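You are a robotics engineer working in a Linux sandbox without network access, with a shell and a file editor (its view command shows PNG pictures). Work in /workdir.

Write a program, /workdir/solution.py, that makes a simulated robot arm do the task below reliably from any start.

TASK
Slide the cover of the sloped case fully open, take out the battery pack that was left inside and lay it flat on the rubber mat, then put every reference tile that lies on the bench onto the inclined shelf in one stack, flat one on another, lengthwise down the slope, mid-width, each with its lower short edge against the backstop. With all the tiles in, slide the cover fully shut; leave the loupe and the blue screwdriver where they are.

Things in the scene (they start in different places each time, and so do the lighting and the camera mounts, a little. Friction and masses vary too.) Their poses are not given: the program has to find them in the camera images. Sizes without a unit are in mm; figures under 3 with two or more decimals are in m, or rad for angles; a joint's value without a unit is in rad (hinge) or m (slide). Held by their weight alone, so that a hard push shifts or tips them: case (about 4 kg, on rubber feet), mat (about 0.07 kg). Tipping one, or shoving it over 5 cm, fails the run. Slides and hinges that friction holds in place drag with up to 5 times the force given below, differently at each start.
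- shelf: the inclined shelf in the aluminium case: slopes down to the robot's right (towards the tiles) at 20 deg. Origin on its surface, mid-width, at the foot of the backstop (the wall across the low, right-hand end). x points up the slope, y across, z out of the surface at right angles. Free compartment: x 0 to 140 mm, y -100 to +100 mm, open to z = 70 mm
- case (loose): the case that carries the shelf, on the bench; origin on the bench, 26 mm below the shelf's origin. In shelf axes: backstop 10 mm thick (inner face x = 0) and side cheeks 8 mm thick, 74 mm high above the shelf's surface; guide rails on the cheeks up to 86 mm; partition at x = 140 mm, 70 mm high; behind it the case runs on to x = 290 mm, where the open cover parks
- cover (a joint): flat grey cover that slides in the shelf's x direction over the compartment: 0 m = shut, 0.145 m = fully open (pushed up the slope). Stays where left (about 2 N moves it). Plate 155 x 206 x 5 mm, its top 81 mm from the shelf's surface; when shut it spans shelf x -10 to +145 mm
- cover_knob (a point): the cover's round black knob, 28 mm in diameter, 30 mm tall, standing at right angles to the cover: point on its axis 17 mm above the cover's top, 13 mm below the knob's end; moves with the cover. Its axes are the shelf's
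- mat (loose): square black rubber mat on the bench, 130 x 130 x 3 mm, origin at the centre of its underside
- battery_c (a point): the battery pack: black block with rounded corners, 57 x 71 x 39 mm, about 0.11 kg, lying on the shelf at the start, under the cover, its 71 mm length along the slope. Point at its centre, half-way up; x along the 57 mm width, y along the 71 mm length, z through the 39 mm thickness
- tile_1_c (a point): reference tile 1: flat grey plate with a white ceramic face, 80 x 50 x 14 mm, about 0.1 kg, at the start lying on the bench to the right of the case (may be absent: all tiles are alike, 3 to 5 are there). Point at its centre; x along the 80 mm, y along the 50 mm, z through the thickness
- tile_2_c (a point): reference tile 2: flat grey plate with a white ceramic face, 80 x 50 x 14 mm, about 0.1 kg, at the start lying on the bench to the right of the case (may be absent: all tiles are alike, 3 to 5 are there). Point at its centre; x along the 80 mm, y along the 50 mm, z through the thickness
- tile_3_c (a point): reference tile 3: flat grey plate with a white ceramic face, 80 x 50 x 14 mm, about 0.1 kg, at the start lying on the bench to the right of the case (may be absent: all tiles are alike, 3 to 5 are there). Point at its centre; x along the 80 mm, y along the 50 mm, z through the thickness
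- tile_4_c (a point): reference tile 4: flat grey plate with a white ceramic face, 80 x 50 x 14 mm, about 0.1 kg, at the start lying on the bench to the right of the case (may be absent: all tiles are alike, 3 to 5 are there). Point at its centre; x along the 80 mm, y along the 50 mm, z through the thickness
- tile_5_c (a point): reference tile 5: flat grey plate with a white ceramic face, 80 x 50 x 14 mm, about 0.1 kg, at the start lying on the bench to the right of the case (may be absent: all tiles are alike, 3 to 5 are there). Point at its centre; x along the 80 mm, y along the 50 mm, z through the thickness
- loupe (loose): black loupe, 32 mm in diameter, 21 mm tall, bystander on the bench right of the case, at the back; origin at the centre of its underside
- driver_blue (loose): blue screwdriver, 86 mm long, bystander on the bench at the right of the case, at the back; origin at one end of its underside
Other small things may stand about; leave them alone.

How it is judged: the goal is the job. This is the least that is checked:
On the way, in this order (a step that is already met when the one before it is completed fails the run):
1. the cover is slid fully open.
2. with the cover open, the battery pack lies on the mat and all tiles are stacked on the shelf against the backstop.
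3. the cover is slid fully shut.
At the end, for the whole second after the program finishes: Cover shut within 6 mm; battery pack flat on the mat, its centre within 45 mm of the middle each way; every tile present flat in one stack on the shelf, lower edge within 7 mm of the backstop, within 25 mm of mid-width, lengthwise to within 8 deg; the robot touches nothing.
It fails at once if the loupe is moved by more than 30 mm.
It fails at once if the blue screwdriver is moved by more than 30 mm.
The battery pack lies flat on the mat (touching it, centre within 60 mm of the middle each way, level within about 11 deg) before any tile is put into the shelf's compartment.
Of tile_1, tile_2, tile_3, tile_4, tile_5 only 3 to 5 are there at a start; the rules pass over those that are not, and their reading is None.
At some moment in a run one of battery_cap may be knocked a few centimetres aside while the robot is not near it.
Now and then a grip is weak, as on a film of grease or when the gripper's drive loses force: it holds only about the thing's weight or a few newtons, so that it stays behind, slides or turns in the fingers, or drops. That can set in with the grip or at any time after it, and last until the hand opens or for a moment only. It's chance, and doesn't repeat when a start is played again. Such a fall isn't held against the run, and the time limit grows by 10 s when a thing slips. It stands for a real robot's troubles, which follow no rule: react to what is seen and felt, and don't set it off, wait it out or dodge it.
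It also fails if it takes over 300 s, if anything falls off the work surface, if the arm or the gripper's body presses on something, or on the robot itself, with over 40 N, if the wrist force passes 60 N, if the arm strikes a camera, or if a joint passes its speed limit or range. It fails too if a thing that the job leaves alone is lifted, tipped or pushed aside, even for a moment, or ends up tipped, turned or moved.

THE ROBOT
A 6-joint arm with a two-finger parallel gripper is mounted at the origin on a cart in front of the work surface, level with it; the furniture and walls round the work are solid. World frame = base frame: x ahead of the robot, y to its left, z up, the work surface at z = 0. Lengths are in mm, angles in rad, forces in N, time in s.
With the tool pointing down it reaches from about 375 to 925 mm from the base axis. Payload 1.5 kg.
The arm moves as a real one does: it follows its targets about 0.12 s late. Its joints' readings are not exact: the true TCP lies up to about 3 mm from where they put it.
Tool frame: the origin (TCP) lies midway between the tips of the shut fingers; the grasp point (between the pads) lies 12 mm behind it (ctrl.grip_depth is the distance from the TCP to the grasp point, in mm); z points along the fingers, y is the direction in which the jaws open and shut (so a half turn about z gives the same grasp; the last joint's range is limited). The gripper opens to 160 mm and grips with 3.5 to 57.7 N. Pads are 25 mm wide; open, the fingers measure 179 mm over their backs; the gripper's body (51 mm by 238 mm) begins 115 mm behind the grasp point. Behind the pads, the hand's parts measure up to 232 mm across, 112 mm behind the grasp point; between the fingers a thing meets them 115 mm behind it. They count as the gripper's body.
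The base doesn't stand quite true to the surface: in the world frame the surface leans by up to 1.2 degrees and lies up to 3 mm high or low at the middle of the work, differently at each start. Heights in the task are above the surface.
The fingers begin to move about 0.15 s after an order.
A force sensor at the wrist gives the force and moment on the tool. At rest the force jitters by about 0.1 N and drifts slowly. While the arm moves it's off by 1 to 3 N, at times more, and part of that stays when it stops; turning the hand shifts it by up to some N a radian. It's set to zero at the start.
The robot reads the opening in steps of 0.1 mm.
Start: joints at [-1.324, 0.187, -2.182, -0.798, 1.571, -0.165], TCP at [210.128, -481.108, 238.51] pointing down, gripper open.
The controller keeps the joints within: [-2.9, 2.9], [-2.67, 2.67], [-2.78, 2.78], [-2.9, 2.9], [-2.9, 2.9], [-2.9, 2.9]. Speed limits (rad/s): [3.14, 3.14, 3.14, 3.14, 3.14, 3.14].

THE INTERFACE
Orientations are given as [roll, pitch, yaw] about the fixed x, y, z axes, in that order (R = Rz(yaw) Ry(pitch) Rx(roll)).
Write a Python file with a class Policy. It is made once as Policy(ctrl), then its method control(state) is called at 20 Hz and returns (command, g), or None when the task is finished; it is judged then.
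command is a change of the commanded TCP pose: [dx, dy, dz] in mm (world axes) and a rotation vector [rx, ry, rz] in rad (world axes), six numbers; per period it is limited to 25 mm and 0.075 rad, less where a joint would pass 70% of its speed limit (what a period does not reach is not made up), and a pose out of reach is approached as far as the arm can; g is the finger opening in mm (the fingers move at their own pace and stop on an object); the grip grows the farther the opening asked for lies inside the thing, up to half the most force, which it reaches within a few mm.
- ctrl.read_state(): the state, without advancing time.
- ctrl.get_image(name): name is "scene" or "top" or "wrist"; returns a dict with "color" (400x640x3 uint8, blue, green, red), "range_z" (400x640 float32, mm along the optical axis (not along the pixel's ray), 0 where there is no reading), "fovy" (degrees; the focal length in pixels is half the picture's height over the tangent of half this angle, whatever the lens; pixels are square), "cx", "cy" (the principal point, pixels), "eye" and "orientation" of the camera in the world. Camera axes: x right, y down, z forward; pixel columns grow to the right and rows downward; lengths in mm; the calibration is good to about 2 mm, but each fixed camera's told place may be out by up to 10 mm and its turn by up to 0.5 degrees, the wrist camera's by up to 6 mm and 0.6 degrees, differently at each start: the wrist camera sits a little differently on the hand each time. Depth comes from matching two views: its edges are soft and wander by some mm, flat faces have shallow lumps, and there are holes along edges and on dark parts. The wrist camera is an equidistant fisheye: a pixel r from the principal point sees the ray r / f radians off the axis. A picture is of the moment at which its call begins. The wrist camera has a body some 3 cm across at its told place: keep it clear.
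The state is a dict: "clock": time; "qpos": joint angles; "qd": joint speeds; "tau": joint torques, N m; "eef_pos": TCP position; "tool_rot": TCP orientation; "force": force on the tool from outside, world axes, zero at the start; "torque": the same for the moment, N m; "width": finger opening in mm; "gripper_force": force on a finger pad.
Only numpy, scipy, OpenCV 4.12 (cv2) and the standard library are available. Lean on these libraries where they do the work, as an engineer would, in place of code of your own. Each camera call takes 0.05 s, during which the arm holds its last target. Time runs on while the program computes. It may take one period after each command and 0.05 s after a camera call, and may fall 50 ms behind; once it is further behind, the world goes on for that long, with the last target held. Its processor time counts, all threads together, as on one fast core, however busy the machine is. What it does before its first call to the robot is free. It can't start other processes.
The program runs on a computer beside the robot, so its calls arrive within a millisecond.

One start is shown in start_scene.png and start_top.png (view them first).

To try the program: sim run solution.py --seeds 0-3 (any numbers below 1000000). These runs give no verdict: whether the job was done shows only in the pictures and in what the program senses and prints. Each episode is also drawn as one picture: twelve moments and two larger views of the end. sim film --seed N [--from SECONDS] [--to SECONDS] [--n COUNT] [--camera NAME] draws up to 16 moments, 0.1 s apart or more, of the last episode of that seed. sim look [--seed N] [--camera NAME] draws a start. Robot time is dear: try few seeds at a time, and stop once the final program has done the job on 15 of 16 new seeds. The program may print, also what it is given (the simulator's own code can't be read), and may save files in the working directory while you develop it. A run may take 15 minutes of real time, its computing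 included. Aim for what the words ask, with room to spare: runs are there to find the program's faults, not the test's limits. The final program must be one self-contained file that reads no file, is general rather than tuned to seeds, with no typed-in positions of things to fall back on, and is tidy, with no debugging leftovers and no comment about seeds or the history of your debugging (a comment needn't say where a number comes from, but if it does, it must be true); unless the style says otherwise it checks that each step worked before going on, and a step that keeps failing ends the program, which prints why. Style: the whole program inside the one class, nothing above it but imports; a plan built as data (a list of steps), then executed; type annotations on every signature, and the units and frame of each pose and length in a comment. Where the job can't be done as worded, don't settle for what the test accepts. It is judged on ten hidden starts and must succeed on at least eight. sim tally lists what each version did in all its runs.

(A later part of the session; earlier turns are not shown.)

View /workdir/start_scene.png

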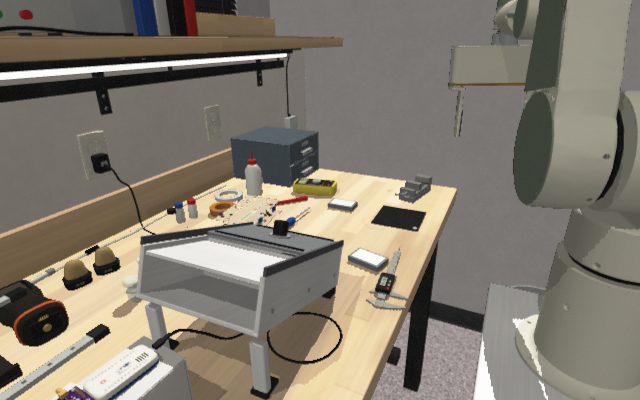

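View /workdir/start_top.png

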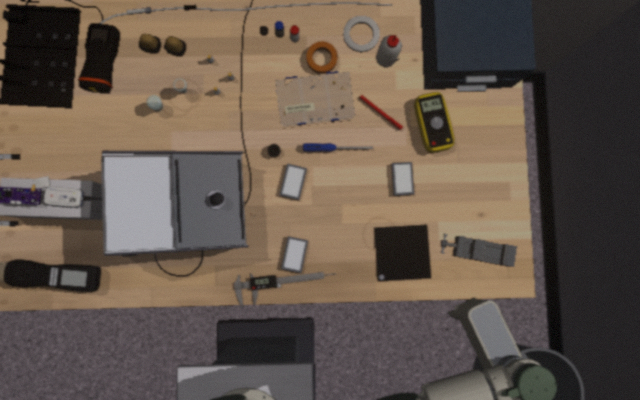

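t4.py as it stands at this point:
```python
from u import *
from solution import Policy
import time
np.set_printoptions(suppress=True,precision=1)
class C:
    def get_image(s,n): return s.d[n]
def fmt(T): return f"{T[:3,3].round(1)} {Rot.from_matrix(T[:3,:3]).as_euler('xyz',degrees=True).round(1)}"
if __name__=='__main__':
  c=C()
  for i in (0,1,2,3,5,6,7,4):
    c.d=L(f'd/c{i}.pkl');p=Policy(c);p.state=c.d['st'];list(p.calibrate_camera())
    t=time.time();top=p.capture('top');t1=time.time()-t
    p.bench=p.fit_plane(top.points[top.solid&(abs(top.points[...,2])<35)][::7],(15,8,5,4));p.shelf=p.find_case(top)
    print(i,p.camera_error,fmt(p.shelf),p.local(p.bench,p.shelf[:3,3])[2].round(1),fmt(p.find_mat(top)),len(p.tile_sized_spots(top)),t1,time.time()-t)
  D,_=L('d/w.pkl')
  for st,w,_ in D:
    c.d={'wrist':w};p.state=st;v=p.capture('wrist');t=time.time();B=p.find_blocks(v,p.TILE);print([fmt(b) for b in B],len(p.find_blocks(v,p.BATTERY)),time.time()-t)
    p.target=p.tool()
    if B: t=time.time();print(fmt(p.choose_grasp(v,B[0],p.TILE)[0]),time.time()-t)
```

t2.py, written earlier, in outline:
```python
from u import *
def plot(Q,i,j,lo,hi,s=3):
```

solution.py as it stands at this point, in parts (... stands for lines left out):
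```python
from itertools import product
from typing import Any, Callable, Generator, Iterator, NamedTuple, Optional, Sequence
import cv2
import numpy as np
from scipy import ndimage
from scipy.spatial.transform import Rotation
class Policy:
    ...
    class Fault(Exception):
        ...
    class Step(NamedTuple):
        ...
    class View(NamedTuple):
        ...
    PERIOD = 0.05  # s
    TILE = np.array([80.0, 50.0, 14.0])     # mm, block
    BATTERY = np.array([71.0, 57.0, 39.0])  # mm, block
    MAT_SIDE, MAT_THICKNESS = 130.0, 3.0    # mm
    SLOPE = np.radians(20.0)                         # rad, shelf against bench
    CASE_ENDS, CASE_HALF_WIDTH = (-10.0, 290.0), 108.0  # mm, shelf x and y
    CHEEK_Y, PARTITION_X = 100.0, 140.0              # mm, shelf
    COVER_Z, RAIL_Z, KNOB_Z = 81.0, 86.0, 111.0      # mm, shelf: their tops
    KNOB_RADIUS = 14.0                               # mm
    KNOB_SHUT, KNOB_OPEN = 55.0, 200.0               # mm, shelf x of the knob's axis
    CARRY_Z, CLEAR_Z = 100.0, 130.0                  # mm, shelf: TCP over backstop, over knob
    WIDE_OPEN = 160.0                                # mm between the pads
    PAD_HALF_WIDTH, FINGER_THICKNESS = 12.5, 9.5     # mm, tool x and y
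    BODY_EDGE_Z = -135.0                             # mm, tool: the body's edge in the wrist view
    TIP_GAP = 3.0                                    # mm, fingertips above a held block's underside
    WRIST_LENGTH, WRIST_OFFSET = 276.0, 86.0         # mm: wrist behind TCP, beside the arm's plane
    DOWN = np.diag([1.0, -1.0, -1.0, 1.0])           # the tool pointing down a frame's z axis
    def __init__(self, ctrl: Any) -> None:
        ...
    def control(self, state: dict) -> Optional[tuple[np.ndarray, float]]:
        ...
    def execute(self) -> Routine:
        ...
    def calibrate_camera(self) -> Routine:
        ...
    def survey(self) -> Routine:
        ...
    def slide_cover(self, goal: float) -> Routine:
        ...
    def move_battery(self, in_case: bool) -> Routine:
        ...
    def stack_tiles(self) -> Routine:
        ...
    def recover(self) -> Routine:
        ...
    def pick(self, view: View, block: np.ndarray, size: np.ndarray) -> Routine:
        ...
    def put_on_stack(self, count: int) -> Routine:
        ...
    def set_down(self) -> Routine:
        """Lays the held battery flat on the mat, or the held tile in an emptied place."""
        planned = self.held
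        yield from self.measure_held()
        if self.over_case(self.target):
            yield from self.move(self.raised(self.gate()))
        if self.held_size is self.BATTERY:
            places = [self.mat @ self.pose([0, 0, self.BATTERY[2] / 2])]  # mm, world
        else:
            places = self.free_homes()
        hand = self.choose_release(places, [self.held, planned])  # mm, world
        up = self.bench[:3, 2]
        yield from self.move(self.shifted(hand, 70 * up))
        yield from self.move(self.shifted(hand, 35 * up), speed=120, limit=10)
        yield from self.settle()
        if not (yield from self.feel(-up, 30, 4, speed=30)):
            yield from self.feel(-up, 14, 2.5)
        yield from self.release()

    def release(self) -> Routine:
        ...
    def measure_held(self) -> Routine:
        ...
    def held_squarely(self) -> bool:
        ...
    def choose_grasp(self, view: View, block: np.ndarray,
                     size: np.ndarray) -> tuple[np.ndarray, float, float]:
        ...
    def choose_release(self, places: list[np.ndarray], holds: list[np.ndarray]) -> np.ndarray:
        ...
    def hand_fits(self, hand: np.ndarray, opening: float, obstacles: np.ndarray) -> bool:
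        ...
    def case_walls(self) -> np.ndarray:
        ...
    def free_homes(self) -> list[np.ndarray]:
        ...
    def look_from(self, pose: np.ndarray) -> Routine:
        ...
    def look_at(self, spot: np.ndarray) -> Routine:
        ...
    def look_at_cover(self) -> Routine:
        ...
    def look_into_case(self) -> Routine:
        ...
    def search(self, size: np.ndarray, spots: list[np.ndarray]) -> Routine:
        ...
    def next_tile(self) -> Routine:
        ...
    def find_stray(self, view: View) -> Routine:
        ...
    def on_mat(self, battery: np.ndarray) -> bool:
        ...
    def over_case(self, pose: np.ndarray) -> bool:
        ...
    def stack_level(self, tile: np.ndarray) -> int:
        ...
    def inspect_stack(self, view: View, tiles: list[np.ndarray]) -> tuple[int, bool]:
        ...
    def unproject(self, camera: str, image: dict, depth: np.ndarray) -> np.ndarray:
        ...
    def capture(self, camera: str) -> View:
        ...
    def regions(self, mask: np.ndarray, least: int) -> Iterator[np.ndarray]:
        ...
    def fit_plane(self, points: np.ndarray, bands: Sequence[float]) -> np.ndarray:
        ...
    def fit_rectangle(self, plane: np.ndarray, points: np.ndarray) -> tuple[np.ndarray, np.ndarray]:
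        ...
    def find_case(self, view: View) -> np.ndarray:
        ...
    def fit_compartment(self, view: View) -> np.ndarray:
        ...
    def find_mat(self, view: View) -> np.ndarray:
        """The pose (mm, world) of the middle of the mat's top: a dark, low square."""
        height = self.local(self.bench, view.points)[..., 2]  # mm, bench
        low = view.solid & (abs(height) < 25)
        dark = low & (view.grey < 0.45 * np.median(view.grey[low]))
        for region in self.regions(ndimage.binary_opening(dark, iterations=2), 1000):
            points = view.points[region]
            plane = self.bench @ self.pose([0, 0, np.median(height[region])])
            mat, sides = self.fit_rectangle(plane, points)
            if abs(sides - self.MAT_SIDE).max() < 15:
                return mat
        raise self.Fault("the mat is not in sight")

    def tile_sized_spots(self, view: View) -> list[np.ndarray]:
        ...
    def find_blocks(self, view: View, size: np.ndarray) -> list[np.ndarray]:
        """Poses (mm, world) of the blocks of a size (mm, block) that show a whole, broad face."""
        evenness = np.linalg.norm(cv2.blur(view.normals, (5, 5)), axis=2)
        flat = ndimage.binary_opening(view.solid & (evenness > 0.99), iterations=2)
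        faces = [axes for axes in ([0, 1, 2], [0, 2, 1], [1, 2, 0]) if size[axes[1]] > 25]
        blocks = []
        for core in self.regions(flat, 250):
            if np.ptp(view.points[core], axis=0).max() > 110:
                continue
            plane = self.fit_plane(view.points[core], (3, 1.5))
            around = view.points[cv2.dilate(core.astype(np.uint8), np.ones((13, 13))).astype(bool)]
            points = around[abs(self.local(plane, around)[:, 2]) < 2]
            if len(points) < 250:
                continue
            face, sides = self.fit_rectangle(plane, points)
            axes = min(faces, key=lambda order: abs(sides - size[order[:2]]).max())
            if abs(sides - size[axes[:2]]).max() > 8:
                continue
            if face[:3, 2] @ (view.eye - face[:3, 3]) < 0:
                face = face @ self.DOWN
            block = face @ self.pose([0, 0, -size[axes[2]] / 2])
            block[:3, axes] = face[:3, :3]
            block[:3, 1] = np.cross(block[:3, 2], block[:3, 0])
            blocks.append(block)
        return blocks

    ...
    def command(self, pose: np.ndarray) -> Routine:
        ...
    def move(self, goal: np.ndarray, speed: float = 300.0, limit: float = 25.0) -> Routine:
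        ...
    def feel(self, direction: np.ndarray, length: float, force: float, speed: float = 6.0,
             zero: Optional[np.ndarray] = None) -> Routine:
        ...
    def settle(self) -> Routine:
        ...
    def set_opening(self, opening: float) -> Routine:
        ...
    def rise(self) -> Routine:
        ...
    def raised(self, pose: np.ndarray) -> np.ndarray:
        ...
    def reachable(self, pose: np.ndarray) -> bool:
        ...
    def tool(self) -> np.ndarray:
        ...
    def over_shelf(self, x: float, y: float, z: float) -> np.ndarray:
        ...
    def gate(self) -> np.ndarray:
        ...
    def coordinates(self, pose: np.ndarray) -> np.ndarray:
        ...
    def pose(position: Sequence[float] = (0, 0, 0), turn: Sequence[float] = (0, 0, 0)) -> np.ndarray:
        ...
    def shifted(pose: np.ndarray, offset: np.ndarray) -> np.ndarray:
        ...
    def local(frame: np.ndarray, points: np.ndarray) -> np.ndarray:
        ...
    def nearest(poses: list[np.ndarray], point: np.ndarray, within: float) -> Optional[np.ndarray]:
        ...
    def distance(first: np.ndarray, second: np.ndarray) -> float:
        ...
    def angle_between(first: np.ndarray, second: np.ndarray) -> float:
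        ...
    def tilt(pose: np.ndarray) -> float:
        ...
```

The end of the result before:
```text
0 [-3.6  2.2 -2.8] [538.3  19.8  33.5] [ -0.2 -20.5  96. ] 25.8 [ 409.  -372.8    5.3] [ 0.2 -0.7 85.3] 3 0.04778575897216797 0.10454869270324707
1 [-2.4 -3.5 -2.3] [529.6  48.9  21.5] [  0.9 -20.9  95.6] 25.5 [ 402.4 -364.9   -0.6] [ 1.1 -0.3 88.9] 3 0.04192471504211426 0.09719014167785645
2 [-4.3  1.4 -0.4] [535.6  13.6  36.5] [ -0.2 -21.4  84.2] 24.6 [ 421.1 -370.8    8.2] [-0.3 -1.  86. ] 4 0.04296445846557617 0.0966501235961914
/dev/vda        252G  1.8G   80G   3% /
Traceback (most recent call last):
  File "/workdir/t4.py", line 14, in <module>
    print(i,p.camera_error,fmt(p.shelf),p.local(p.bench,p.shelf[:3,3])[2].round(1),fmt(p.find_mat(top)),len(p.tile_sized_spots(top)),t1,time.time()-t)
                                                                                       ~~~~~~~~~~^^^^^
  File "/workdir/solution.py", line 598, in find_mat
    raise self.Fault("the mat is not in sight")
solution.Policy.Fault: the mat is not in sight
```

```bash
cd /workdir; python3 - <<'E'
s=open('solution.py').read()
a=s.index("        dark = low & (view.grey");b=s.index('        raise self.Fault("the mat is not')
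s=s[:a]+'''        for share in (0.35, 0.25, 0.45, 0.17, 0.55):  # of the bench's brightness
            dark = ndimage.binary_closing(low) & (view.grey < share * np.median(view.grey[low]))
            for region in self.regions(ndimage.binary_opening(dark, iterations=3), 1000):
                plane = self.bench @ self.pose([0, 0, np.median(height[region])])
                mat, sides = self.fit_rectangle(plane, view.points[region & low])
                if abs(sides - self.MAT_SIDE).max() < 12:
                    return mat
'''+s[b:]
open('solution.py','w').write(s)
E
python3 t4.py && cat solution.py hook.py > dev.py && sim run dev.py --seeds 4
```

```text
0 [-3.6  2.2 -2.8] [538.3  19.8  33.5] [ -0.2 -20.5  96. ] 25.8 [ 408.9 -372.7    5.3] [ 0.2 -0.7 85.5] 3 0.0483248233795166 0.1028144359588623
1 [-2.4 -3.5 -2.3] [529.6  48.9  21.5] [  0.9 -20.9  95.6] 25.5 [ 402.3 -365.5   -0.6] [ -0.3  -1.1 178.9] 3 0.04023003578186035 0.09709787368774414
2 [-4.3  1.4 -0.4] [535.6  13.6  36.5] [ -0.2 -21.4  84.2] 24.6 [ 421.2 -370.6    8.2] [ -1.    0.3 175.7] 4 0.04039955139160156 0.09524869918823242
3 [-0.1  0.5 -3.8] [524.3  -0.4  24.7] [ -1.9 -20.4  91.7] 25.1 [ 403.8 -391.2    0.1] [-1.  -0.1 87.1] 3 0.03740668296813965 0.09391546249389648
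5 [3.8 1.7 0.5] [545.   29.5  24.1] [ -0.2 -20.7  86.7] 25.7 [ 403.2 -377.8   -5.9] [ -1.   -0.2 175.6] 3 0.03947901725769043 0.09593057632446289
6 [-0.5  2.3 -5.3] [537.    7.2  34.6] [  0.4 -19.9  88.2] 25.0 [ 420.7 -379.4   13.7] [  0.1  -0.7 178.7] 5 0.04505348205566406 0.10283923149108887
7 [-0.8 -1.  -2.8] [537.7  30.4  31.1] [ -0.6 -20.6  86.2] 25.0 [ 412.6 -372.7   -0.9] [ 1.  -1.   3.1] 4 0.04368782043457031 0.1033778190612793
4 [1.  0.6 2.4] [542.1  21.   20.4] [  0.5 -19.7  83.6] 25.5 [ 404.4 -374.6    0.9] [  0.2  -0.9 176.9] 4 0.042501211166381836 0.10066413879394531
['[ 575.4 -251.5    7.8] [ 0.1  0.8 15.8]', '[ 579.7 -115.9    7.8] [  0.2  -0.7 174.3]', '[ 572.3 -382.5    7.9] [ -0.1  -0.8 168.3]', '[ 417.2 -121.7   10. ] [-0.3  0.8  3.4]'] 3 0.0681605339050293
[ 575.3 -251.6    3.8] [-179.9    0.8   15.8] 0.03662395477294922
['[ 580.7 -116.9    7.6] [ -0.   -0.8 175.7]', '[ 576.5 -251.9    7.6] [ 0.4  0.8 16.7]', '[ 573.3 -383.6    7.6] [  0.2  -0.8 169. ]'] 1 0.07292008399963379
[ 580.7 -116.9    3.6] [-180.     0.8   -4.3] 0.035576820373535156
['[ 580.2 -116.2    7.2] [  0.4  -0.9 176.3]', '[ 575.1 -250.9    7.5] [-0.1  0.9 18.4]', '[ 418.5 -122.     9.6] [-0.1  0.8  3.1]'] 1 0.08525276184082031
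[ 580.1 -116.2    3.2] [179.6   0.9  -3.7] 0.03514266014099121
[] 1 0.05757617950439453
[] 0 0.058930158615112305
seed 4: ran (78.69 s, 1.29 s of it while the program computed)
  peaks (forces smoothed over 0.04 s; joint_speed as a share of its limit): {'wrist_N': 21.39, 'joint_speed': 0.7}
  printed:
    0.0 s: calibrate the wrist camera: done
    key 446701 cam [1.  0.8 2.4]
    3.4 s: survey the bench: done
      [5.6] knob [75.3  0.1] shelf d [ 2.9 -5.8  5. ] [ 0.4 -0.   0.7]
      [13.3] feel True 35 went 13.7 F 11.1/10.6 [175.3  -0.3  91.4]
      [15.3] knob [200.2  -0.2] shelf d [ 1.2 -0.8 -0. ] [-0.  -0.   0.2]
    15.3 s: open the cover: done
      [16.6] comp [-0.1  1.2  0.1] [ 0.   0.  -0.1]
      [16.6] bat [ 429.3 -123.3   52.9] [  0.4 -20.9  -2.3]
      [16.6] grasp [553.8  48.7  55.9] [  1.3 -20.7  85.3] | [ -0.    0.  -16.5] [180.   0.   0.] 57.0 75.0
      [22.9] held True [  0.8  -0.4 -16.7] [-179.6   -0.2    2.5] was [ -0.4   0.  -16.4] 28.4
      [29.6] feel True 14 went 8.8 F 3.9/2.5 [-390.8   98.2  119.7]
      [32.6] bat [ 266.2 -155.    -7.2] [-0.4  0.2 88.9]
      [32.6] bat [255.2   8.2  -7.6] [ -0.3  -0.2 -83.6]
      [32.6] bat [1.5 0.3 9.6] [-90.4   0.7  -0.2]
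    32.6 s: lay the battery on the mat: try 1: the battery is not flat in the middle of the mat
      [35.5] comp [0.1 0.2 0. ] [ 0.  0. -0.]
      [38.1] bat [ 1.5 -0.1  9.6] [-90.2   0.7   0.8]
      [38.1] grasp [ 414.8 -374.5   15.8] [-89.3   0.8  88.8] | [ 0.   0.  -7.5] [180.   45.8 -90. ] 71.0 89.0
      [41.4] feel True 4 went 3.8 F 5.5/4.0 [-386.3   90.5  126.4]
      [43.0] held False [-4.4  0.  -3. ] [134.1  -0.1 -90.2] was [-4.4  0.  -3. ] 28.8
      [46.8] feel True 30 went 25.8 F 21.7/4.0 [-384.1   96.   139. ]
      [48.8] bat [ 265.  -154.8   -6.8] [-0.3  0.4 87.6]
    48.8 s: lay the battery on the mat: try 2: the battery is not flat in the middle of the mat
      [51.7] comp [ 0.1  0.  -0. ] [ 0. -0. -0.]
      [56.3] bat [ 266.1 -154.8   -7.2] [-0.3  0.2 88. ]
    56.3 s: lay the battery on the mat: try 3: there is no room for the fingers round the block
      [58.9] comp [-0.1 -0.2  0.1] [-0.  0. -0.]
      [63.2] bat [255.8   5.4  -8.2] [  0.2  -0.2 -83.1]
    63.2 s: lay the battery on the mat: try 4: there is no room for the fingers round the block
      [65.8] comp [ 0.   0.3 -0.1] [ 0. -0. -0.]
      [70.5] bat [ 266.1 -154.7   -7.2] [-0.   0.3 88.3]
    70.5 s: lay the battery on the mat: try 5: there is no room for the fingers round the block
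      [73.0] comp [ 0.  -0.2  0.1] [ 0.  -0.   0.1]
      [77.1] bat [  -0.1 -154.9   -7.9] [-0.2  0.  80.2]
    77.1 s: lay the battery on the mat: try 6: there is no room for the fingers round the block
    Stopping: could not lay the battery on the mat in 6 tries.
seed 4 drawn, picture: /workdir/pics/film_11_4.png
1 run
```

```bash
cd /workdir; ls d/446701; cat > v.py <<'E'
from t4 import *
import sys,glob
from scipy import ndimage
def load(k,t):
    fs=sorted(glob.glob(f'd/{k}/[0-9]*.pkl'));f=min(fs,key=lambda f:abs(float(f.split('/')[-1][:-4])-t))
    v,st,b,s=L(f);p=Policy(None);p.state=st;p.bench=b;p.shelf=s;p.target=p.tool()
    return p,p.View(v[0],v[1].astype('f4'),*v[2:])
if __name__=='__main__':
  o=[]
  for t in sys.argv[2:]:
    p,v=load(sys.argv[1],float(t))
    ev=np.linalg.norm(cv2.blur(v.normals,(5,5)),axis=2);flat=ndimage.binary_opening(v.solid&(ev>.99),iterations=2)
    z=p.local(p.shelf if p.over_case(p.tool()) else p.bench,v.points)[...,2];z[~v.solid]=np.nan
    o.append(np.hstack([cv2.cvtColor(v.grey,8),cm(z,-5,100 if p.over_case(p.tool()) else 50),cv2.cvtColor(flat.astype('u1')*255,8)]))
    for core in p.regions(flat,250):
        if np.ptp(v.points[core],axis=0).max()>110: continue
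        pl=p.fit_plane(v.points[core],(3,1.5));a=v.points[cv2.dilate(core.astype('u1'),np.ones((13,13))).astype(bool)]
        f,s=p.fit_rectangle(pl,a[abs(p.local(pl,a)[:,2])<2])
        if s[1]>22: print(t,fmt(f),s,np.median(v.grey[core]),np.median(v.grey[v.solid]))
  cv2.imwrite('a.png',np.vstack(o))
E
python3 v.py 446701 16.5 22.8 32.5 48.6; python3 -c "
from v import *
from t2 import plot
p,v=load(446701,16.5);S=p.local(p.shelf,v.points[v.solid])
cv2.imwrite('b.png',np.vstack([plot(S[abs(S[:,1])<60],0,2,(-50,-10),(250,120),4),plot(S[abs(S[:,0]-40)<20],1,2,(-150,-10),(150,100),4)]))"
```

View /workdir/a.png

View /workdir/b.png

```text
000.0.pkl
001.9.pkl
003.4.pkl
005.6.pkl
015.3.pkl
016.6.pkl
022.9.pkl
032.6.pkl
035.5.pkl
038.1.pkl
043.0.pkl
048.8.pkl
051.7.pkl
054.3.pkl
056.3.pkl
058.9.pkl
061.5.pkl
063.2.pkl
065.8.pkl
068.5.pkl
070.5.pkl
073.0.pkl
075.7.pkl
077.1.pkl
log.pkl
16.5 [1116.5  333.3  150.1] [-7.2 -0.1 48.2] [124.  48.] 75.0 125.0
16.5 [563.1 171.9 198.5] [  2.2 -19.9  81.9] [25.1 24.7] 38.0 125.0
16.5 [553.7  41.8  74.1] [  1.3 -20.7  85.3] [70.  51.8] 44.0 125.0
16.5 [69.5  8.1 51.4] [48.6 83.  67.6] [98.8 90.8] 51.0 125.0
22.8 [580.6  -0.5   0.5] [  0.1  -0.5 175.5] [116.7  27.2] 130.0 185.0
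22.8 [342.9 -47.7  17.6] [ 0.   0.  96.5] [59.8 27.9] 76.0 185.0
22.8 [538.4 -92.6 128.6] [  2.7 -20.5  82.6] [68.6 56.4] 33.0 185.0
22.8 [660.7 -77.   20.7] [  0.1  -0.5 175.4] [28.5 28.3] 37.0 185.0
22.8 [326.1 -91.5   4.4] [-4.4 -1.2 86.7] [82.9 68.4] 106.0 185.0
22.8 [ 776.8 -130.7   38.4] [-0.4  0.7  1.1] [114.8  88.7] 171.0 185.0
22.8 [ 605.7 -118.4   14.8] [ 1.1  0.1 85.9] [48.5 28. ] 206.0 185.0
22.8 [ 400.9 -115.6   16.8] [-0.6  0.1  3. ] [45.1 33. ] 113.0 185.0
22.8 [ 499.2 -151.6    1.7] [  0.5  -0.5 176.3] [105.2  32.7] 118.0 185.0
32.5 [ 569.1 -381.3   15.4] [  0.1  -0.8 168. ] [74.1 48.7] 227.0 212.0
32.5 [ 573.3 -251.1   15.4] [ 0.4  0.7 17.2] [79.1 49. ] 228.0 212.0
32.5 [659.6  24.7  61.2] [25.7 17.1 41.9] [138.4  35.6] 51.0 212.0
32.5 [ 579.  -115.6   15.3] [ -0.2  -0.6 176.9] [78.2 49. ] 227.0 212.0
32.5 [576.2   3.6   1.5] [  2.6  -0.9 175.3] [121.4  55.6] 138.5 212.0
32.5 [ 415.5 -120.6   17.4] [-0.3  0.7  4.3] [78.8 49.7] 216.0 212.0
32.5 [ 414.7 -374.1   44.3] [ 0.5  0.9 87.8] [67.5 46.2] 34.0 212.0
32.5 [ 414.2 -538.3   38. ] [-89.1  -1.3 169.7] [45.9 37.3] 49.0 212.0
32.5 [ 412.8 -549.8   56.7] [  0.1  -0.5 170.1] [45.2 24.4] 115.0 212.0
32.5 [ 400.3 -609.    37.4] [ 90.   -0.8 170.3] [46.7 35.8] 50.0 212.0
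32.5 [387.  138.7   3.8] [ 1.   0.9 92.1] [98.9 66.8] 211.0 212.0
32.5 [ 104.1  -51.3 -223.7] [-56.8  89.  123.6] [145.5 135.8] 41.0 212.0
48.6 [ 570.7 -381.9   15.9] [  0.1  -0.7 168.9] [77.8 48.9] 228.0 212.0
48.6 [ 573.9 -251.5   15.8] [ 0.5  0.7 16.1] [79.4 49.5] 228.0 212.0
48.6 [ 578.7 -116.8   15.7] [ -0.1  -0.5 175.5] [77.5 50.3] 227.0 212.0
48.6 [576.2   3.2   1.7] [  2.7  -0.8 174.5] [121.7  55. ] 139.0 212.0
48.6 [ 415.7 -121.3   17.7] [-0.   0.5  4.7] [78.3 48.8] 216.0 212.0
48.6 [ 430.  -377.9   62.7] [ 3.4 -1.3 89.4] [67.5 28.7] 24.0 212.0
48.6 [ 413.5 -538.3   39. ] [-88.6  -3.4 170.5] [48.7 37.2] 49.0 212.0
48.6 [ 412.6 -549.9   57.3] [  0.3  -0.3 170.1] [45.2 24. ] 115.0 212.0
48.6 [ 400.3 -610.    37.9] [-85.5  -1.6 167.6] [47.1 35.4] 50.0 212.0
48.6 [392.3 133.9   3.8] [ 0.1  1.1 75.2] [76.2 74.3] 211.0 212.0
48.6 [ 104.1  -51.7 -226.9] [-67.   87.2 113.5] [143.9 135.8] 41.0 212.0
```

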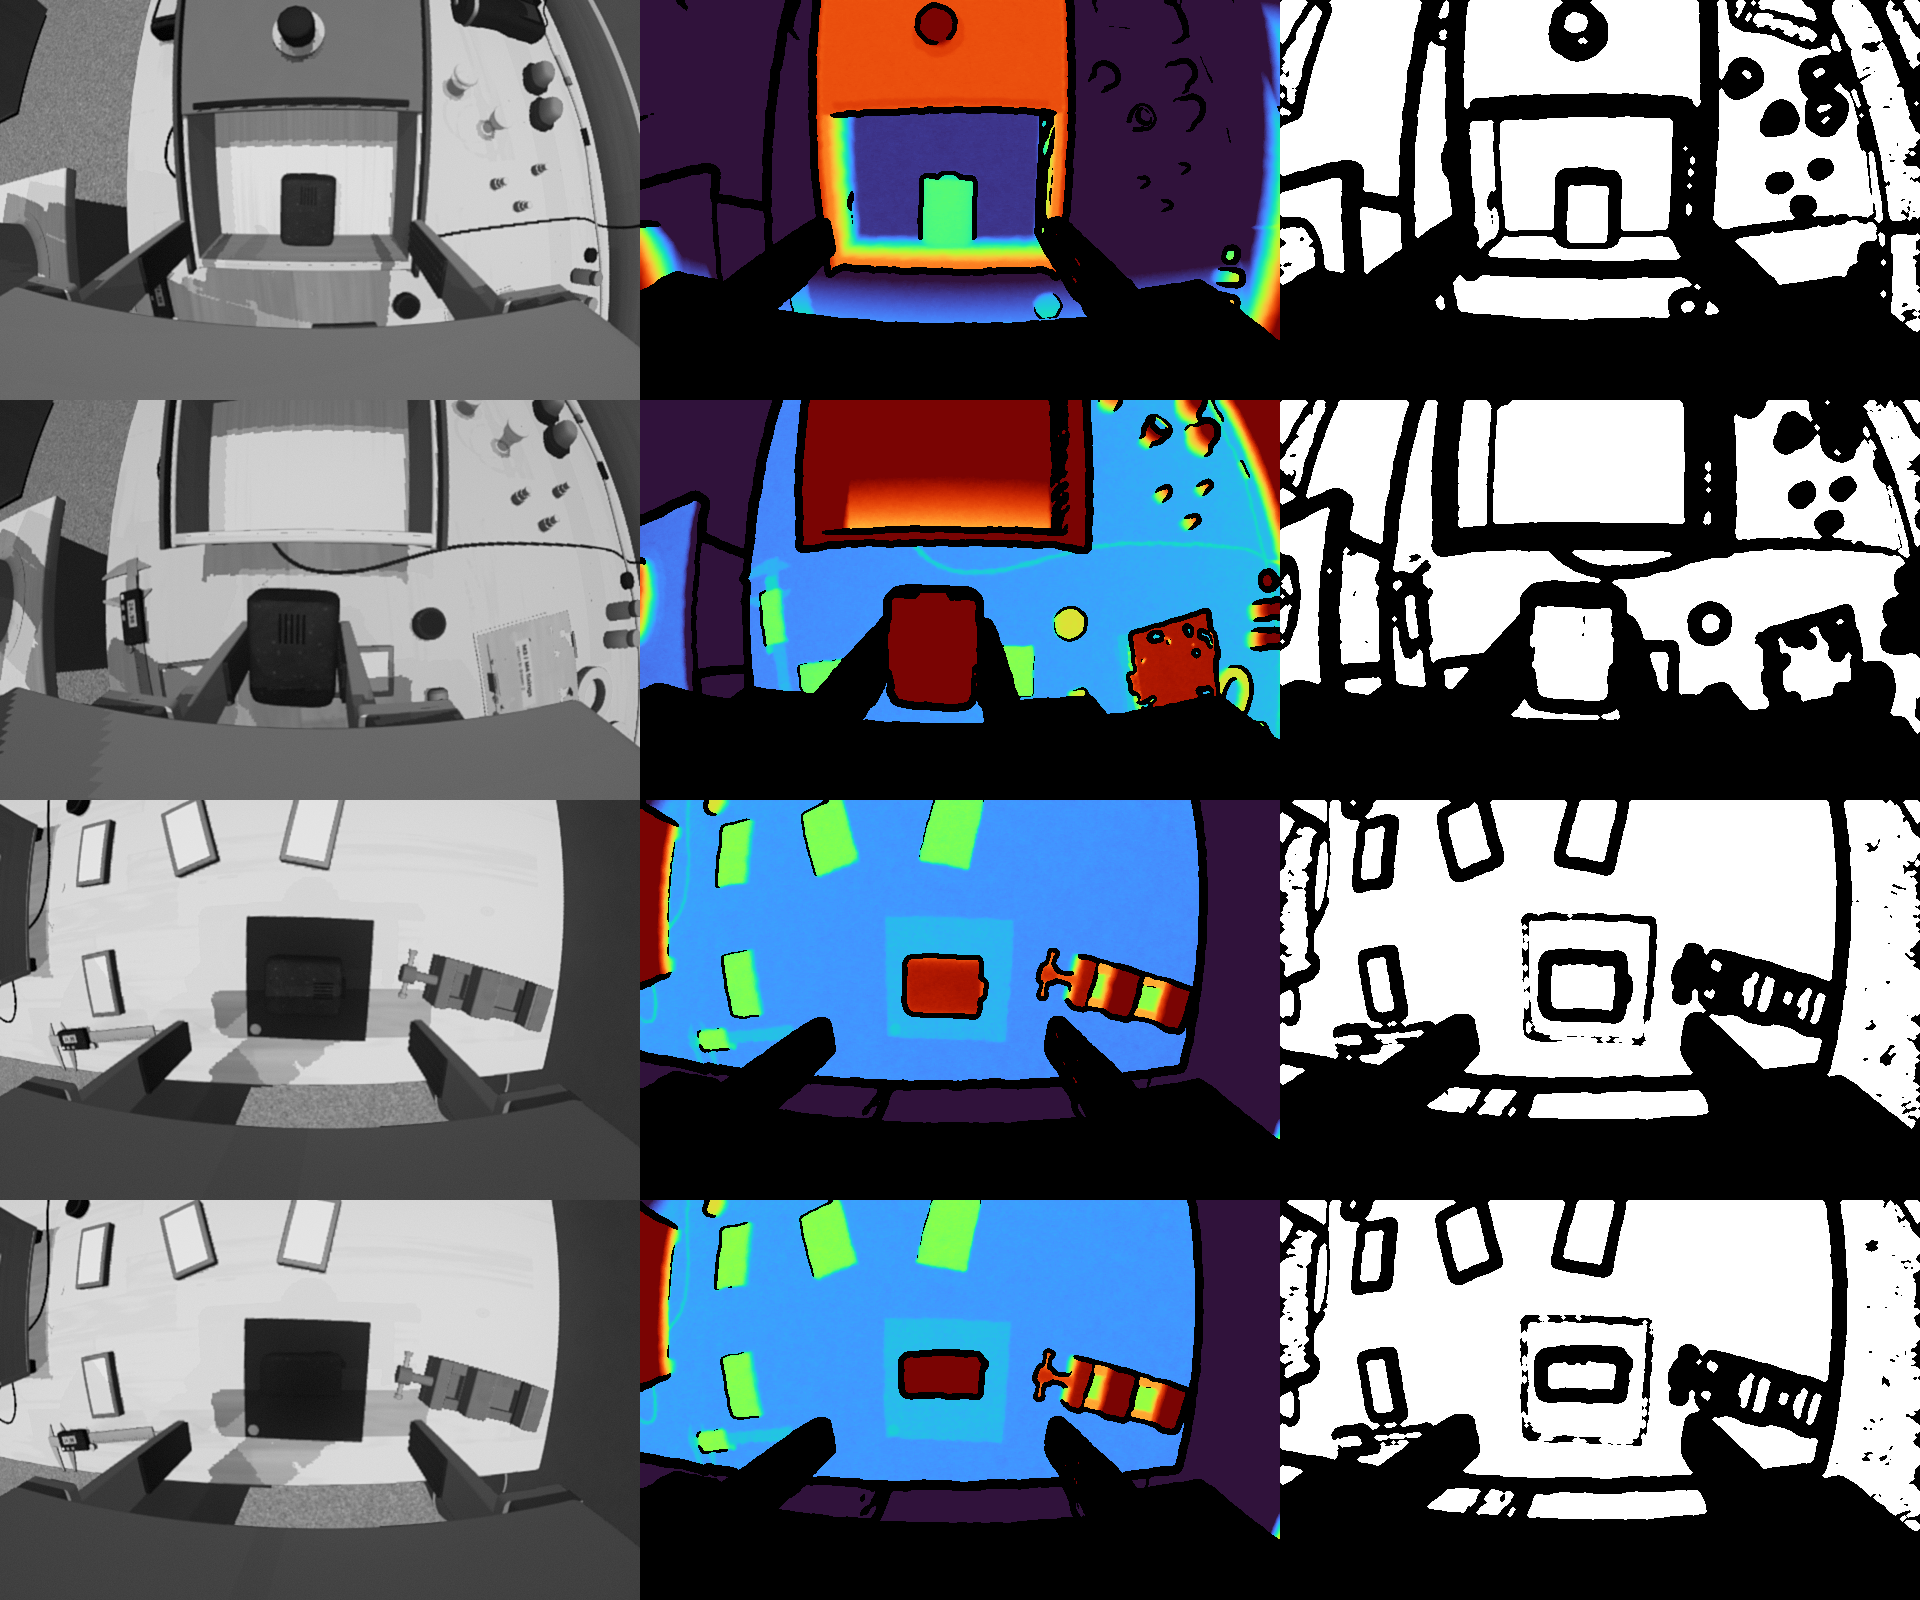

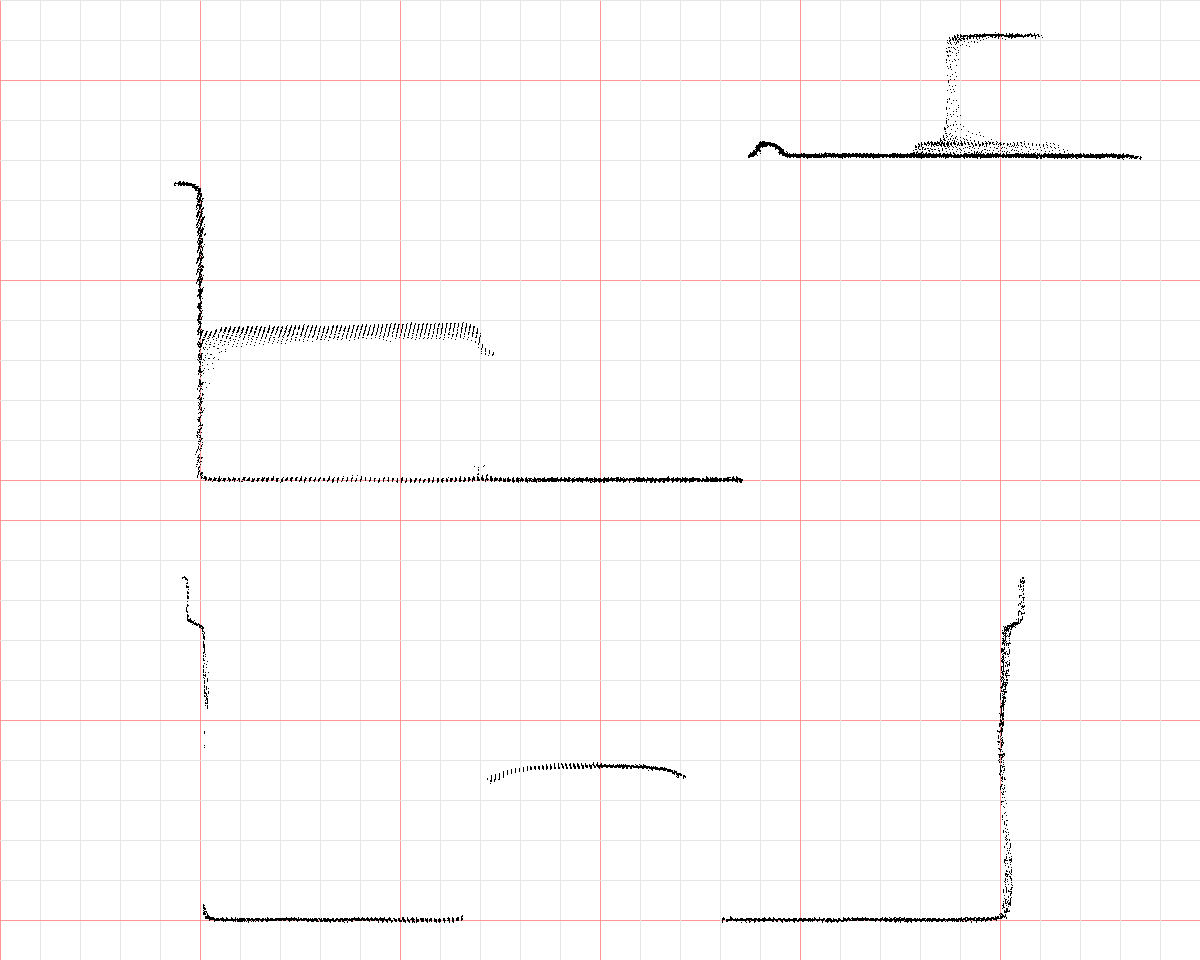

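```bash
cd /workdir; python3 - <<'E'
s=open('solution.py').read()
a=s.index("        blocks = []\n        for core");b=s.index('            if face[:3, 2] @ (view.eye')
s=s[:a]+'''        black = view.grey < 0.55 * np.median(view.grey[view.solid])
        blocks = []
        for core in self.regions(flat, 250):
            if np.ptp(view.points[core], axis=0).max() > 110:
                continue
            plane = self.fit_plane(view.points[core], (3, 1.5))
            height = self.local(self.bench, plane[:3, 3])[2]  # mm, bench
            if height < 0.7 * size[2] or self.local(self.shelf, plane[:3, 3])[0] > self.PARTITION_X:
                continue
            if size is self.BATTERY:
                if black[core].mean() < 0.7 or plane[2, 2] < 0.55:
                    continue
                around = black & (cv2.dilate(core.astype(np.uint8), np.ones((19, 19))) > 0)
                band = 7.0  # mm: its faces are crowned
            else:
                around = cv2.dilate(core.astype(np.uint8), np.ones((13, 13))) > 0
                band = 2.0  # mm
            points = view.points[around]
            points = points[abs(self.local(plane, points)[:, 2]) < band]
            if len(points) < 250:
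                continue
            face, sides = self.fit_rectangle(plane, points)
            axes = min(faces, key=lambda order: np.linalg.norm(sides - size[order[:2]]))
            if abs(sides - size[axes[:2]]).max() > 7:
                continue
'''+s[b:]
s=s.replace("self.feel(-up, 30, 4, speed=30)","self.feel(-up, 30, 4, speed=20)")
open('solution.py','w').write(s)
E
python3 -c "
from v import *
for t in (1.9,3.4,16.5,22.8,32.5,38,43,48.6,54.3,56.3,63.2,77):
  p,v=load(446701,t);o=p.fit_rectangle
  def fr(a,b):
    r=o(a,b);print('   ',r[1]);return r
  p.fit_rectangle=fr
  print(t,[fmt(b) for b in p.find_blocks(v,p.BATTERY)]);p.fit_rectangle=o;print(len(p.find_blocks(v,p.TILE)))
log=L('d/446701/log.pkl')
for st,T,o,h in log:
  if abs(st['qd']).max()>1.7: print(st['clock'],st['qd'],st['qpos'],st['eef_pos'])
  if 12.9<st['clock']<14 or 29.3<st['clock']<30.2: print(round(st['clock'],2),st['force'],st['eef_pos'],T[:3,3])
"
```

```text
    [171.6  43.8]
1.9 []
3
    [69.8 58.9]
3.4 ['[ 681.8 -470.7   11.8] [  0.4  -0.2 102.6]']
4
    [71.7 53.3]
16.5 ['[554.8  50.6  56.6] [  2.3 -20.6  82.5]']
0
    [73.1 60.8]
    [31.9 30.6]
22.8 ['[538.5 -86.9 109.9] [  1.7 -20.6  85.3]']
0
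    [161.9  38.1]
    [73.2 53.7]
    [47.7 28.4]
32.5 ['[ 414.5 -375.1   24.9] [ 0.5  0.8 88.8]']
4
    [161.1  36.8]
    [73.7 53. ]
    [47.  27.6]
38 ['[ 414.8 -375.2   24.8] [ 0.7  0.8 88.5]']
4
    [76.2 55.2]
43 ['[ 351.4 -371.5   92.9] [-1.7  1.6 89.5]']
4
    [70.2 34.4]
    [47.2 29. ]
48.6 ['[ 428.7 -376.2   34.3] [-86.6  -1.3  89.2]']
4
    [163.2  38. ]
    [70.5 34.4]
    [47.8 28.7]
    [48.9 31.1]
54.3 ['[ 428.7 -376.3   33.8] [-86.6  -1.3  88.6]']
4
    [73.8 64.1]
56.3 []
3
    [74.7 34.8]
63.2 ['[ 431.2 -376.7   33.1] [-86.9  -1.   89.4]']
3
    [104.   67.1]
77 []
4
12.95 [ 7.2 -7.  -4. ] [562.1 154.9 171.4] [562.1 159.8 172.7]
13.0 [ 7.1 -7.4 -3.7] [562.1 154.9 171.4] [562.2 160.  172.8]
13.05 [ 6.8 -7.8 -3.6] [562.1 154.9 171.4] [562.2 160.3 172.9]
13.1 [ 6.8 -8.3 -3.9] [562.1 154.9 171.4] [562.2 160.6 173. ]
13.15 [ 6.6 -8.8 -3.8] [562.1 155.  171.4] [562.2 160.9 173.1]
13.2 [ 6.6 -9.2 -3.5] [562.1 155.  171.4] [562.3 161.2 173.2]
13.25 [ 6.4 -9.6 -3.5] [562.1 155.  171.4] [562.3 161.4 173.3]
13.3 [  6.2 -10.1  -3.3] [562.1 155.  171.4] [562.2 160.7 173. ]
13.35 [  6.  -10.6  -3.4] [562.1 155.  171.4] [562.2 160.2 172.8]
13.4 [  6.2 -10.7  -3.5] [562.1 155.  171.4] [562.  158.8 172.3]
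13.45 [  6.1 -10.5  -3.3] [562.1 155.  171.4] [561.9 157.1 171.7]
13.5 [ 6.3 -9.5 -4.5] [562.1 154.9 171.4] [561.8 155.7 171.2]
13.55 [ 7.2 -7.2 -5.3] [562.1 154.9 171.4] [561.7 155.1 171. ]
13.6 [ 7.6 -4.7 -5.2] [562.  154.9 171.5] [561.7 154.8 172. ]
13.65 [ 6.3 -3.3 -3.7] [561.8 154.9 171.5] [561.6 153.9 174.5]
13.7 [ 5.3 -2.4 -2.8] [561.6 154.8 171.5] [561.6 152.6 178.1]
13.75 [ 4.8 -2.2 -3. ] [561.  154.6 171.6] [561.5 151.  182.4]
13.8 [ 2.5  0.2 -2.4] [559.4 154.8 172.7] [561.4 149.4 186.9]
13.85 [ 1.1 -1.2 -3.2] [558.1 153.8 174.9] [561.3 147.9 191.2]
13.9 [ 0.7 -0.8 -3.9] [557.8 152.1 178.8] [561.2 146.6 194.9]
13.95 [ 0.3 -3.3 -3.1] [558.6 150.5 184.2] [561.1 145.7 197.4]
29.31 [ 0.1  0.1 -1.3] [ 414.1 -375.4    9.7] [ 414.1 -375.6    8.5]
29.36 [ 0.   0.5 -1.4] [ 414.1 -375.4    9.4] [ 414.1 -375.6    8.2]
29.41 [ 0.1  0.2 -1.3] [ 414.1 -375.4    9.1] [ 414.1 -375.6    7.9]
29.46 [ 0.1  0.2 -1.3] [ 414.1 -375.4    8.8] [ 414.1 -375.6    7.6]
29.51 [-1.2  1.4  1.9] [ 414.1 -375.4    8.6] [ 414.1 -375.6    8.4]
29.56 [-1.4  1.5  2.6] [ 414.2 -375.6    8.5] [ 414.1 -375.6    8.4]
29.61 [-1.2  1.6  2.7] [ 414.2 -375.6    8.5] [ 414.1 -375.6    8.4]
29.66 [-1.5  1.8  3.3] [ 414.3 -375.6    8.5] [ 414.1 -375.6    8.4]
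29.71 [-1.2  1.8  2.7] [ 414.3 -375.6    8.5] [ 414.1 -375.6    8.4]
29.76 [-0.2 -0.3 -0.1] [ 414.2 -375.7    8.4] [ 414.1 -375.6    8.4]
29.81 [-0.5  0.3 -0.3] [ 414.  -375.7    8.4] [ 414.1 -375.6    8.4]
29.86 [-0.1  0.1 -0. ] [ 414.1 -375.7    8.4] [ 414.1 -375.6    8.4]
29.91 [-0.1  0.1 -0.1] [ 414.  -375.6    8.4] [ 414.1 -375.6    9.4]
29.96 [ 0.1  0.2 -0.1] [ 414.  -375.6    8.4] [ 414.2 -375.5   12.3]
30.01 [ 0.   0.1 -0. ] [ 413.9 -375.5    8.5] [ 414.3 -375.5   16.6]
30.06 [-0.   0.2 -1.1] [ 413.7 -375.3    9.2] [ 414.4 -375.5   21.9]
30.11 [-0.3  0.1 -1.1] [ 413.6 -375.2   11.4] [ 414.5 -375.5   27.7]
30.16 [-0.2  0.3 -0.7] [ 413.7 -375.3   15.4] [ 414.7 -375.4   33.8]
38.6417 [-0.4  0.6 -0.6 -1.8  0.8 -0.4] [-1.   0.6 -2.3 -1.4  1.7 -1. ] [ 399.4 -377.8  110.7]
38.6917 [-0.5  0.8 -0.7 -2.   0.9 -0.4] [-1.   0.6 -2.4 -1.5  1.7 -1. ] [ 398.4 -377.8  106.1]
38.7417 [-0.6  1.  -0.6 -2.1  1.  -0.4] [-1.   0.7 -2.4 -1.6  1.8 -1. ] [ 397.1 -377.9  100.9]
38.7917 [-0.6  1.1 -0.6 -2.2  1.1 -0.4] [-1.   0.7 -2.4 -1.7  1.8 -1. ] [ 395.7 -377.8   95.2]
38.8417 [-0.6  1.2 -0.5 -2.2  1.1 -0.4] [-1.1  0.8 -2.4 -1.8  1.9 -1. ] [ 394.5 -377.8   89.6]
38.8917 [-0.6  1.4 -0.4 -2.2  1.2 -0.4] [-1.1  0.8 -2.5 -2.   1.9 -1.1] [ 393.5 -378.    84.2]
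38.9417 [-0.6  1.4 -0.3 -2.   1.2 -0.4] [-1.1  0.9 -2.5 -2.1  2.  -1.1] [ 392.1 -378.2   78.3]
38.9917 [-0.6  1.4 -0.1 -1.8  1.1 -0.3] [-1.2  1.  -2.5 -2.2  2.  -1.1] [ 390.4 -378.    72. ]
43.8417 [ 0.6 -0.9  0.5  1.7 -1.1  0.5] [-1.1  0.8 -2.5 -1.9  1.9 -1.1] [ 370.7 -369.3   82.7]
43.8917 [ 0.7 -0.8  0.6  1.8 -1.1  0.5] [-1.1  0.8 -2.5 -1.8  1.9 -1.1] [ 372.9 -369.1   83.1]
43.9417 [ 0.7 -0.8  0.6  1.9 -1.1  0.5] [-1.1  0.7 -2.5 -1.7  1.8 -1. ] [ 375.2 -368.9   83.4]
43.9917 [ 0.7 -0.7  0.7  1.9 -1.1  0.6] [-1.   0.7 -2.4 -1.6  1.7 -1. ] [ 377.5 -368.8   83.8]
44.0417 [ 0.6 -0.5  0.8  2.  -1.1  0.6] [-1.   0.7 -2.4 -1.5  1.7 -1. ] [ 379.9 -368.7   84.1]
44.0917 [ 0.6 -0.4  0.9  2.  -1.   0.6] [-1.   0.6 -2.3 -1.4  1.6 -0.9] [ 382.2 -368.6   84.4]
44.1417 [ 0.6 -0.3  0.9  2.  -1.   0.6] [-0.9  0.6 -2.3 -1.3  1.6 -0.9] [ 384.6 -368.5   84.6]
44.1917 [ 0.6 -0.2  1.   2.  -0.9  0.6] [-0.9  0.6 -2.3 -1.2  1.5 -0.9] [ 387.  -368.4   84.8]
44.2417 [ 0.5 -0.1  1.   2.  -0.9  0.6] [-0.9  0.6 -2.2 -1.1  1.5 -0.8] [ 389.3 -368.3   84.9]
44.2917 [ 0.5  0.   1.1  2.  -0.8  0.6] [-0.9  0.6 -2.1 -1.   1.5 -0.8] [ 391.6 -368.3   85. ]
44.3417 [ 0.5  0.1  1.1  2.  -0.8  0.6] [-0.8  0.6 -2.1 -0.9  1.4 -0.8] [ 393.8 -368.2   85.2]
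44.3917 [ 0.4  0.2  1.1  1.9 -0.7  0.6] [-0.8  0.6 -2.  -0.8  1.4 -0.8] [ 396.2 -368.4   85.8]
44.4417 [ 0.4  0.3  1.1  1.9 -0.7  0.6] [-0.8  0.6 -2.  -0.8  1.3 -0.7] [ 398.6 -368.6   86.1]
44.4917 [ 0.3  0.3  1.1  1.8 -0.6  0.6] [-0.8  0.6 -1.9 -0.7  1.3 -0.7] [ 400.6 -368.6   86.1]
44.5417 [ 0.3  0.4  1.1  1.7 -0.5  0.6] [-0.8  0.6 -1.9 -0.6  1.3 -0.7] [ 402.5 -368.6   86.1]
48.0917 [-0.3 -0.7 -1.4 -1.7  0.5 -0.7] [-0.7  0.7 -1.7 -0.4  1.2 -0.6] [ 430.2 -375.5   72.2]
48.1417 [-0.3 -0.7 -1.4 -1.8  0.6 -0.7] [-0.7  0.7 -1.7 -0.5  1.3 -0.6] [ 426.8 -375.7   77.6]
48.1917 [-0.4 -0.7 -1.4 -1.8  0.6 -0.7] [-0.7  0.7 -1.8 -0.6  1.3 -0.7] [ 423.3 -375.8   83.2]
48.2417 [-0.4 -0.6 -1.3 -1.8  0.7 -0.7] [-0.8  0.6 -1.9 -0.6  1.3 -0.7] [ 419.6 -375.9   88.7]
48.2917 [-0.4 -0.5 -1.2 -1.7  0.7 -0.7] [-0.8  0.6 -1.9 -0.7  1.3 -0.7] [ 415.8 -376.    94. ]
```

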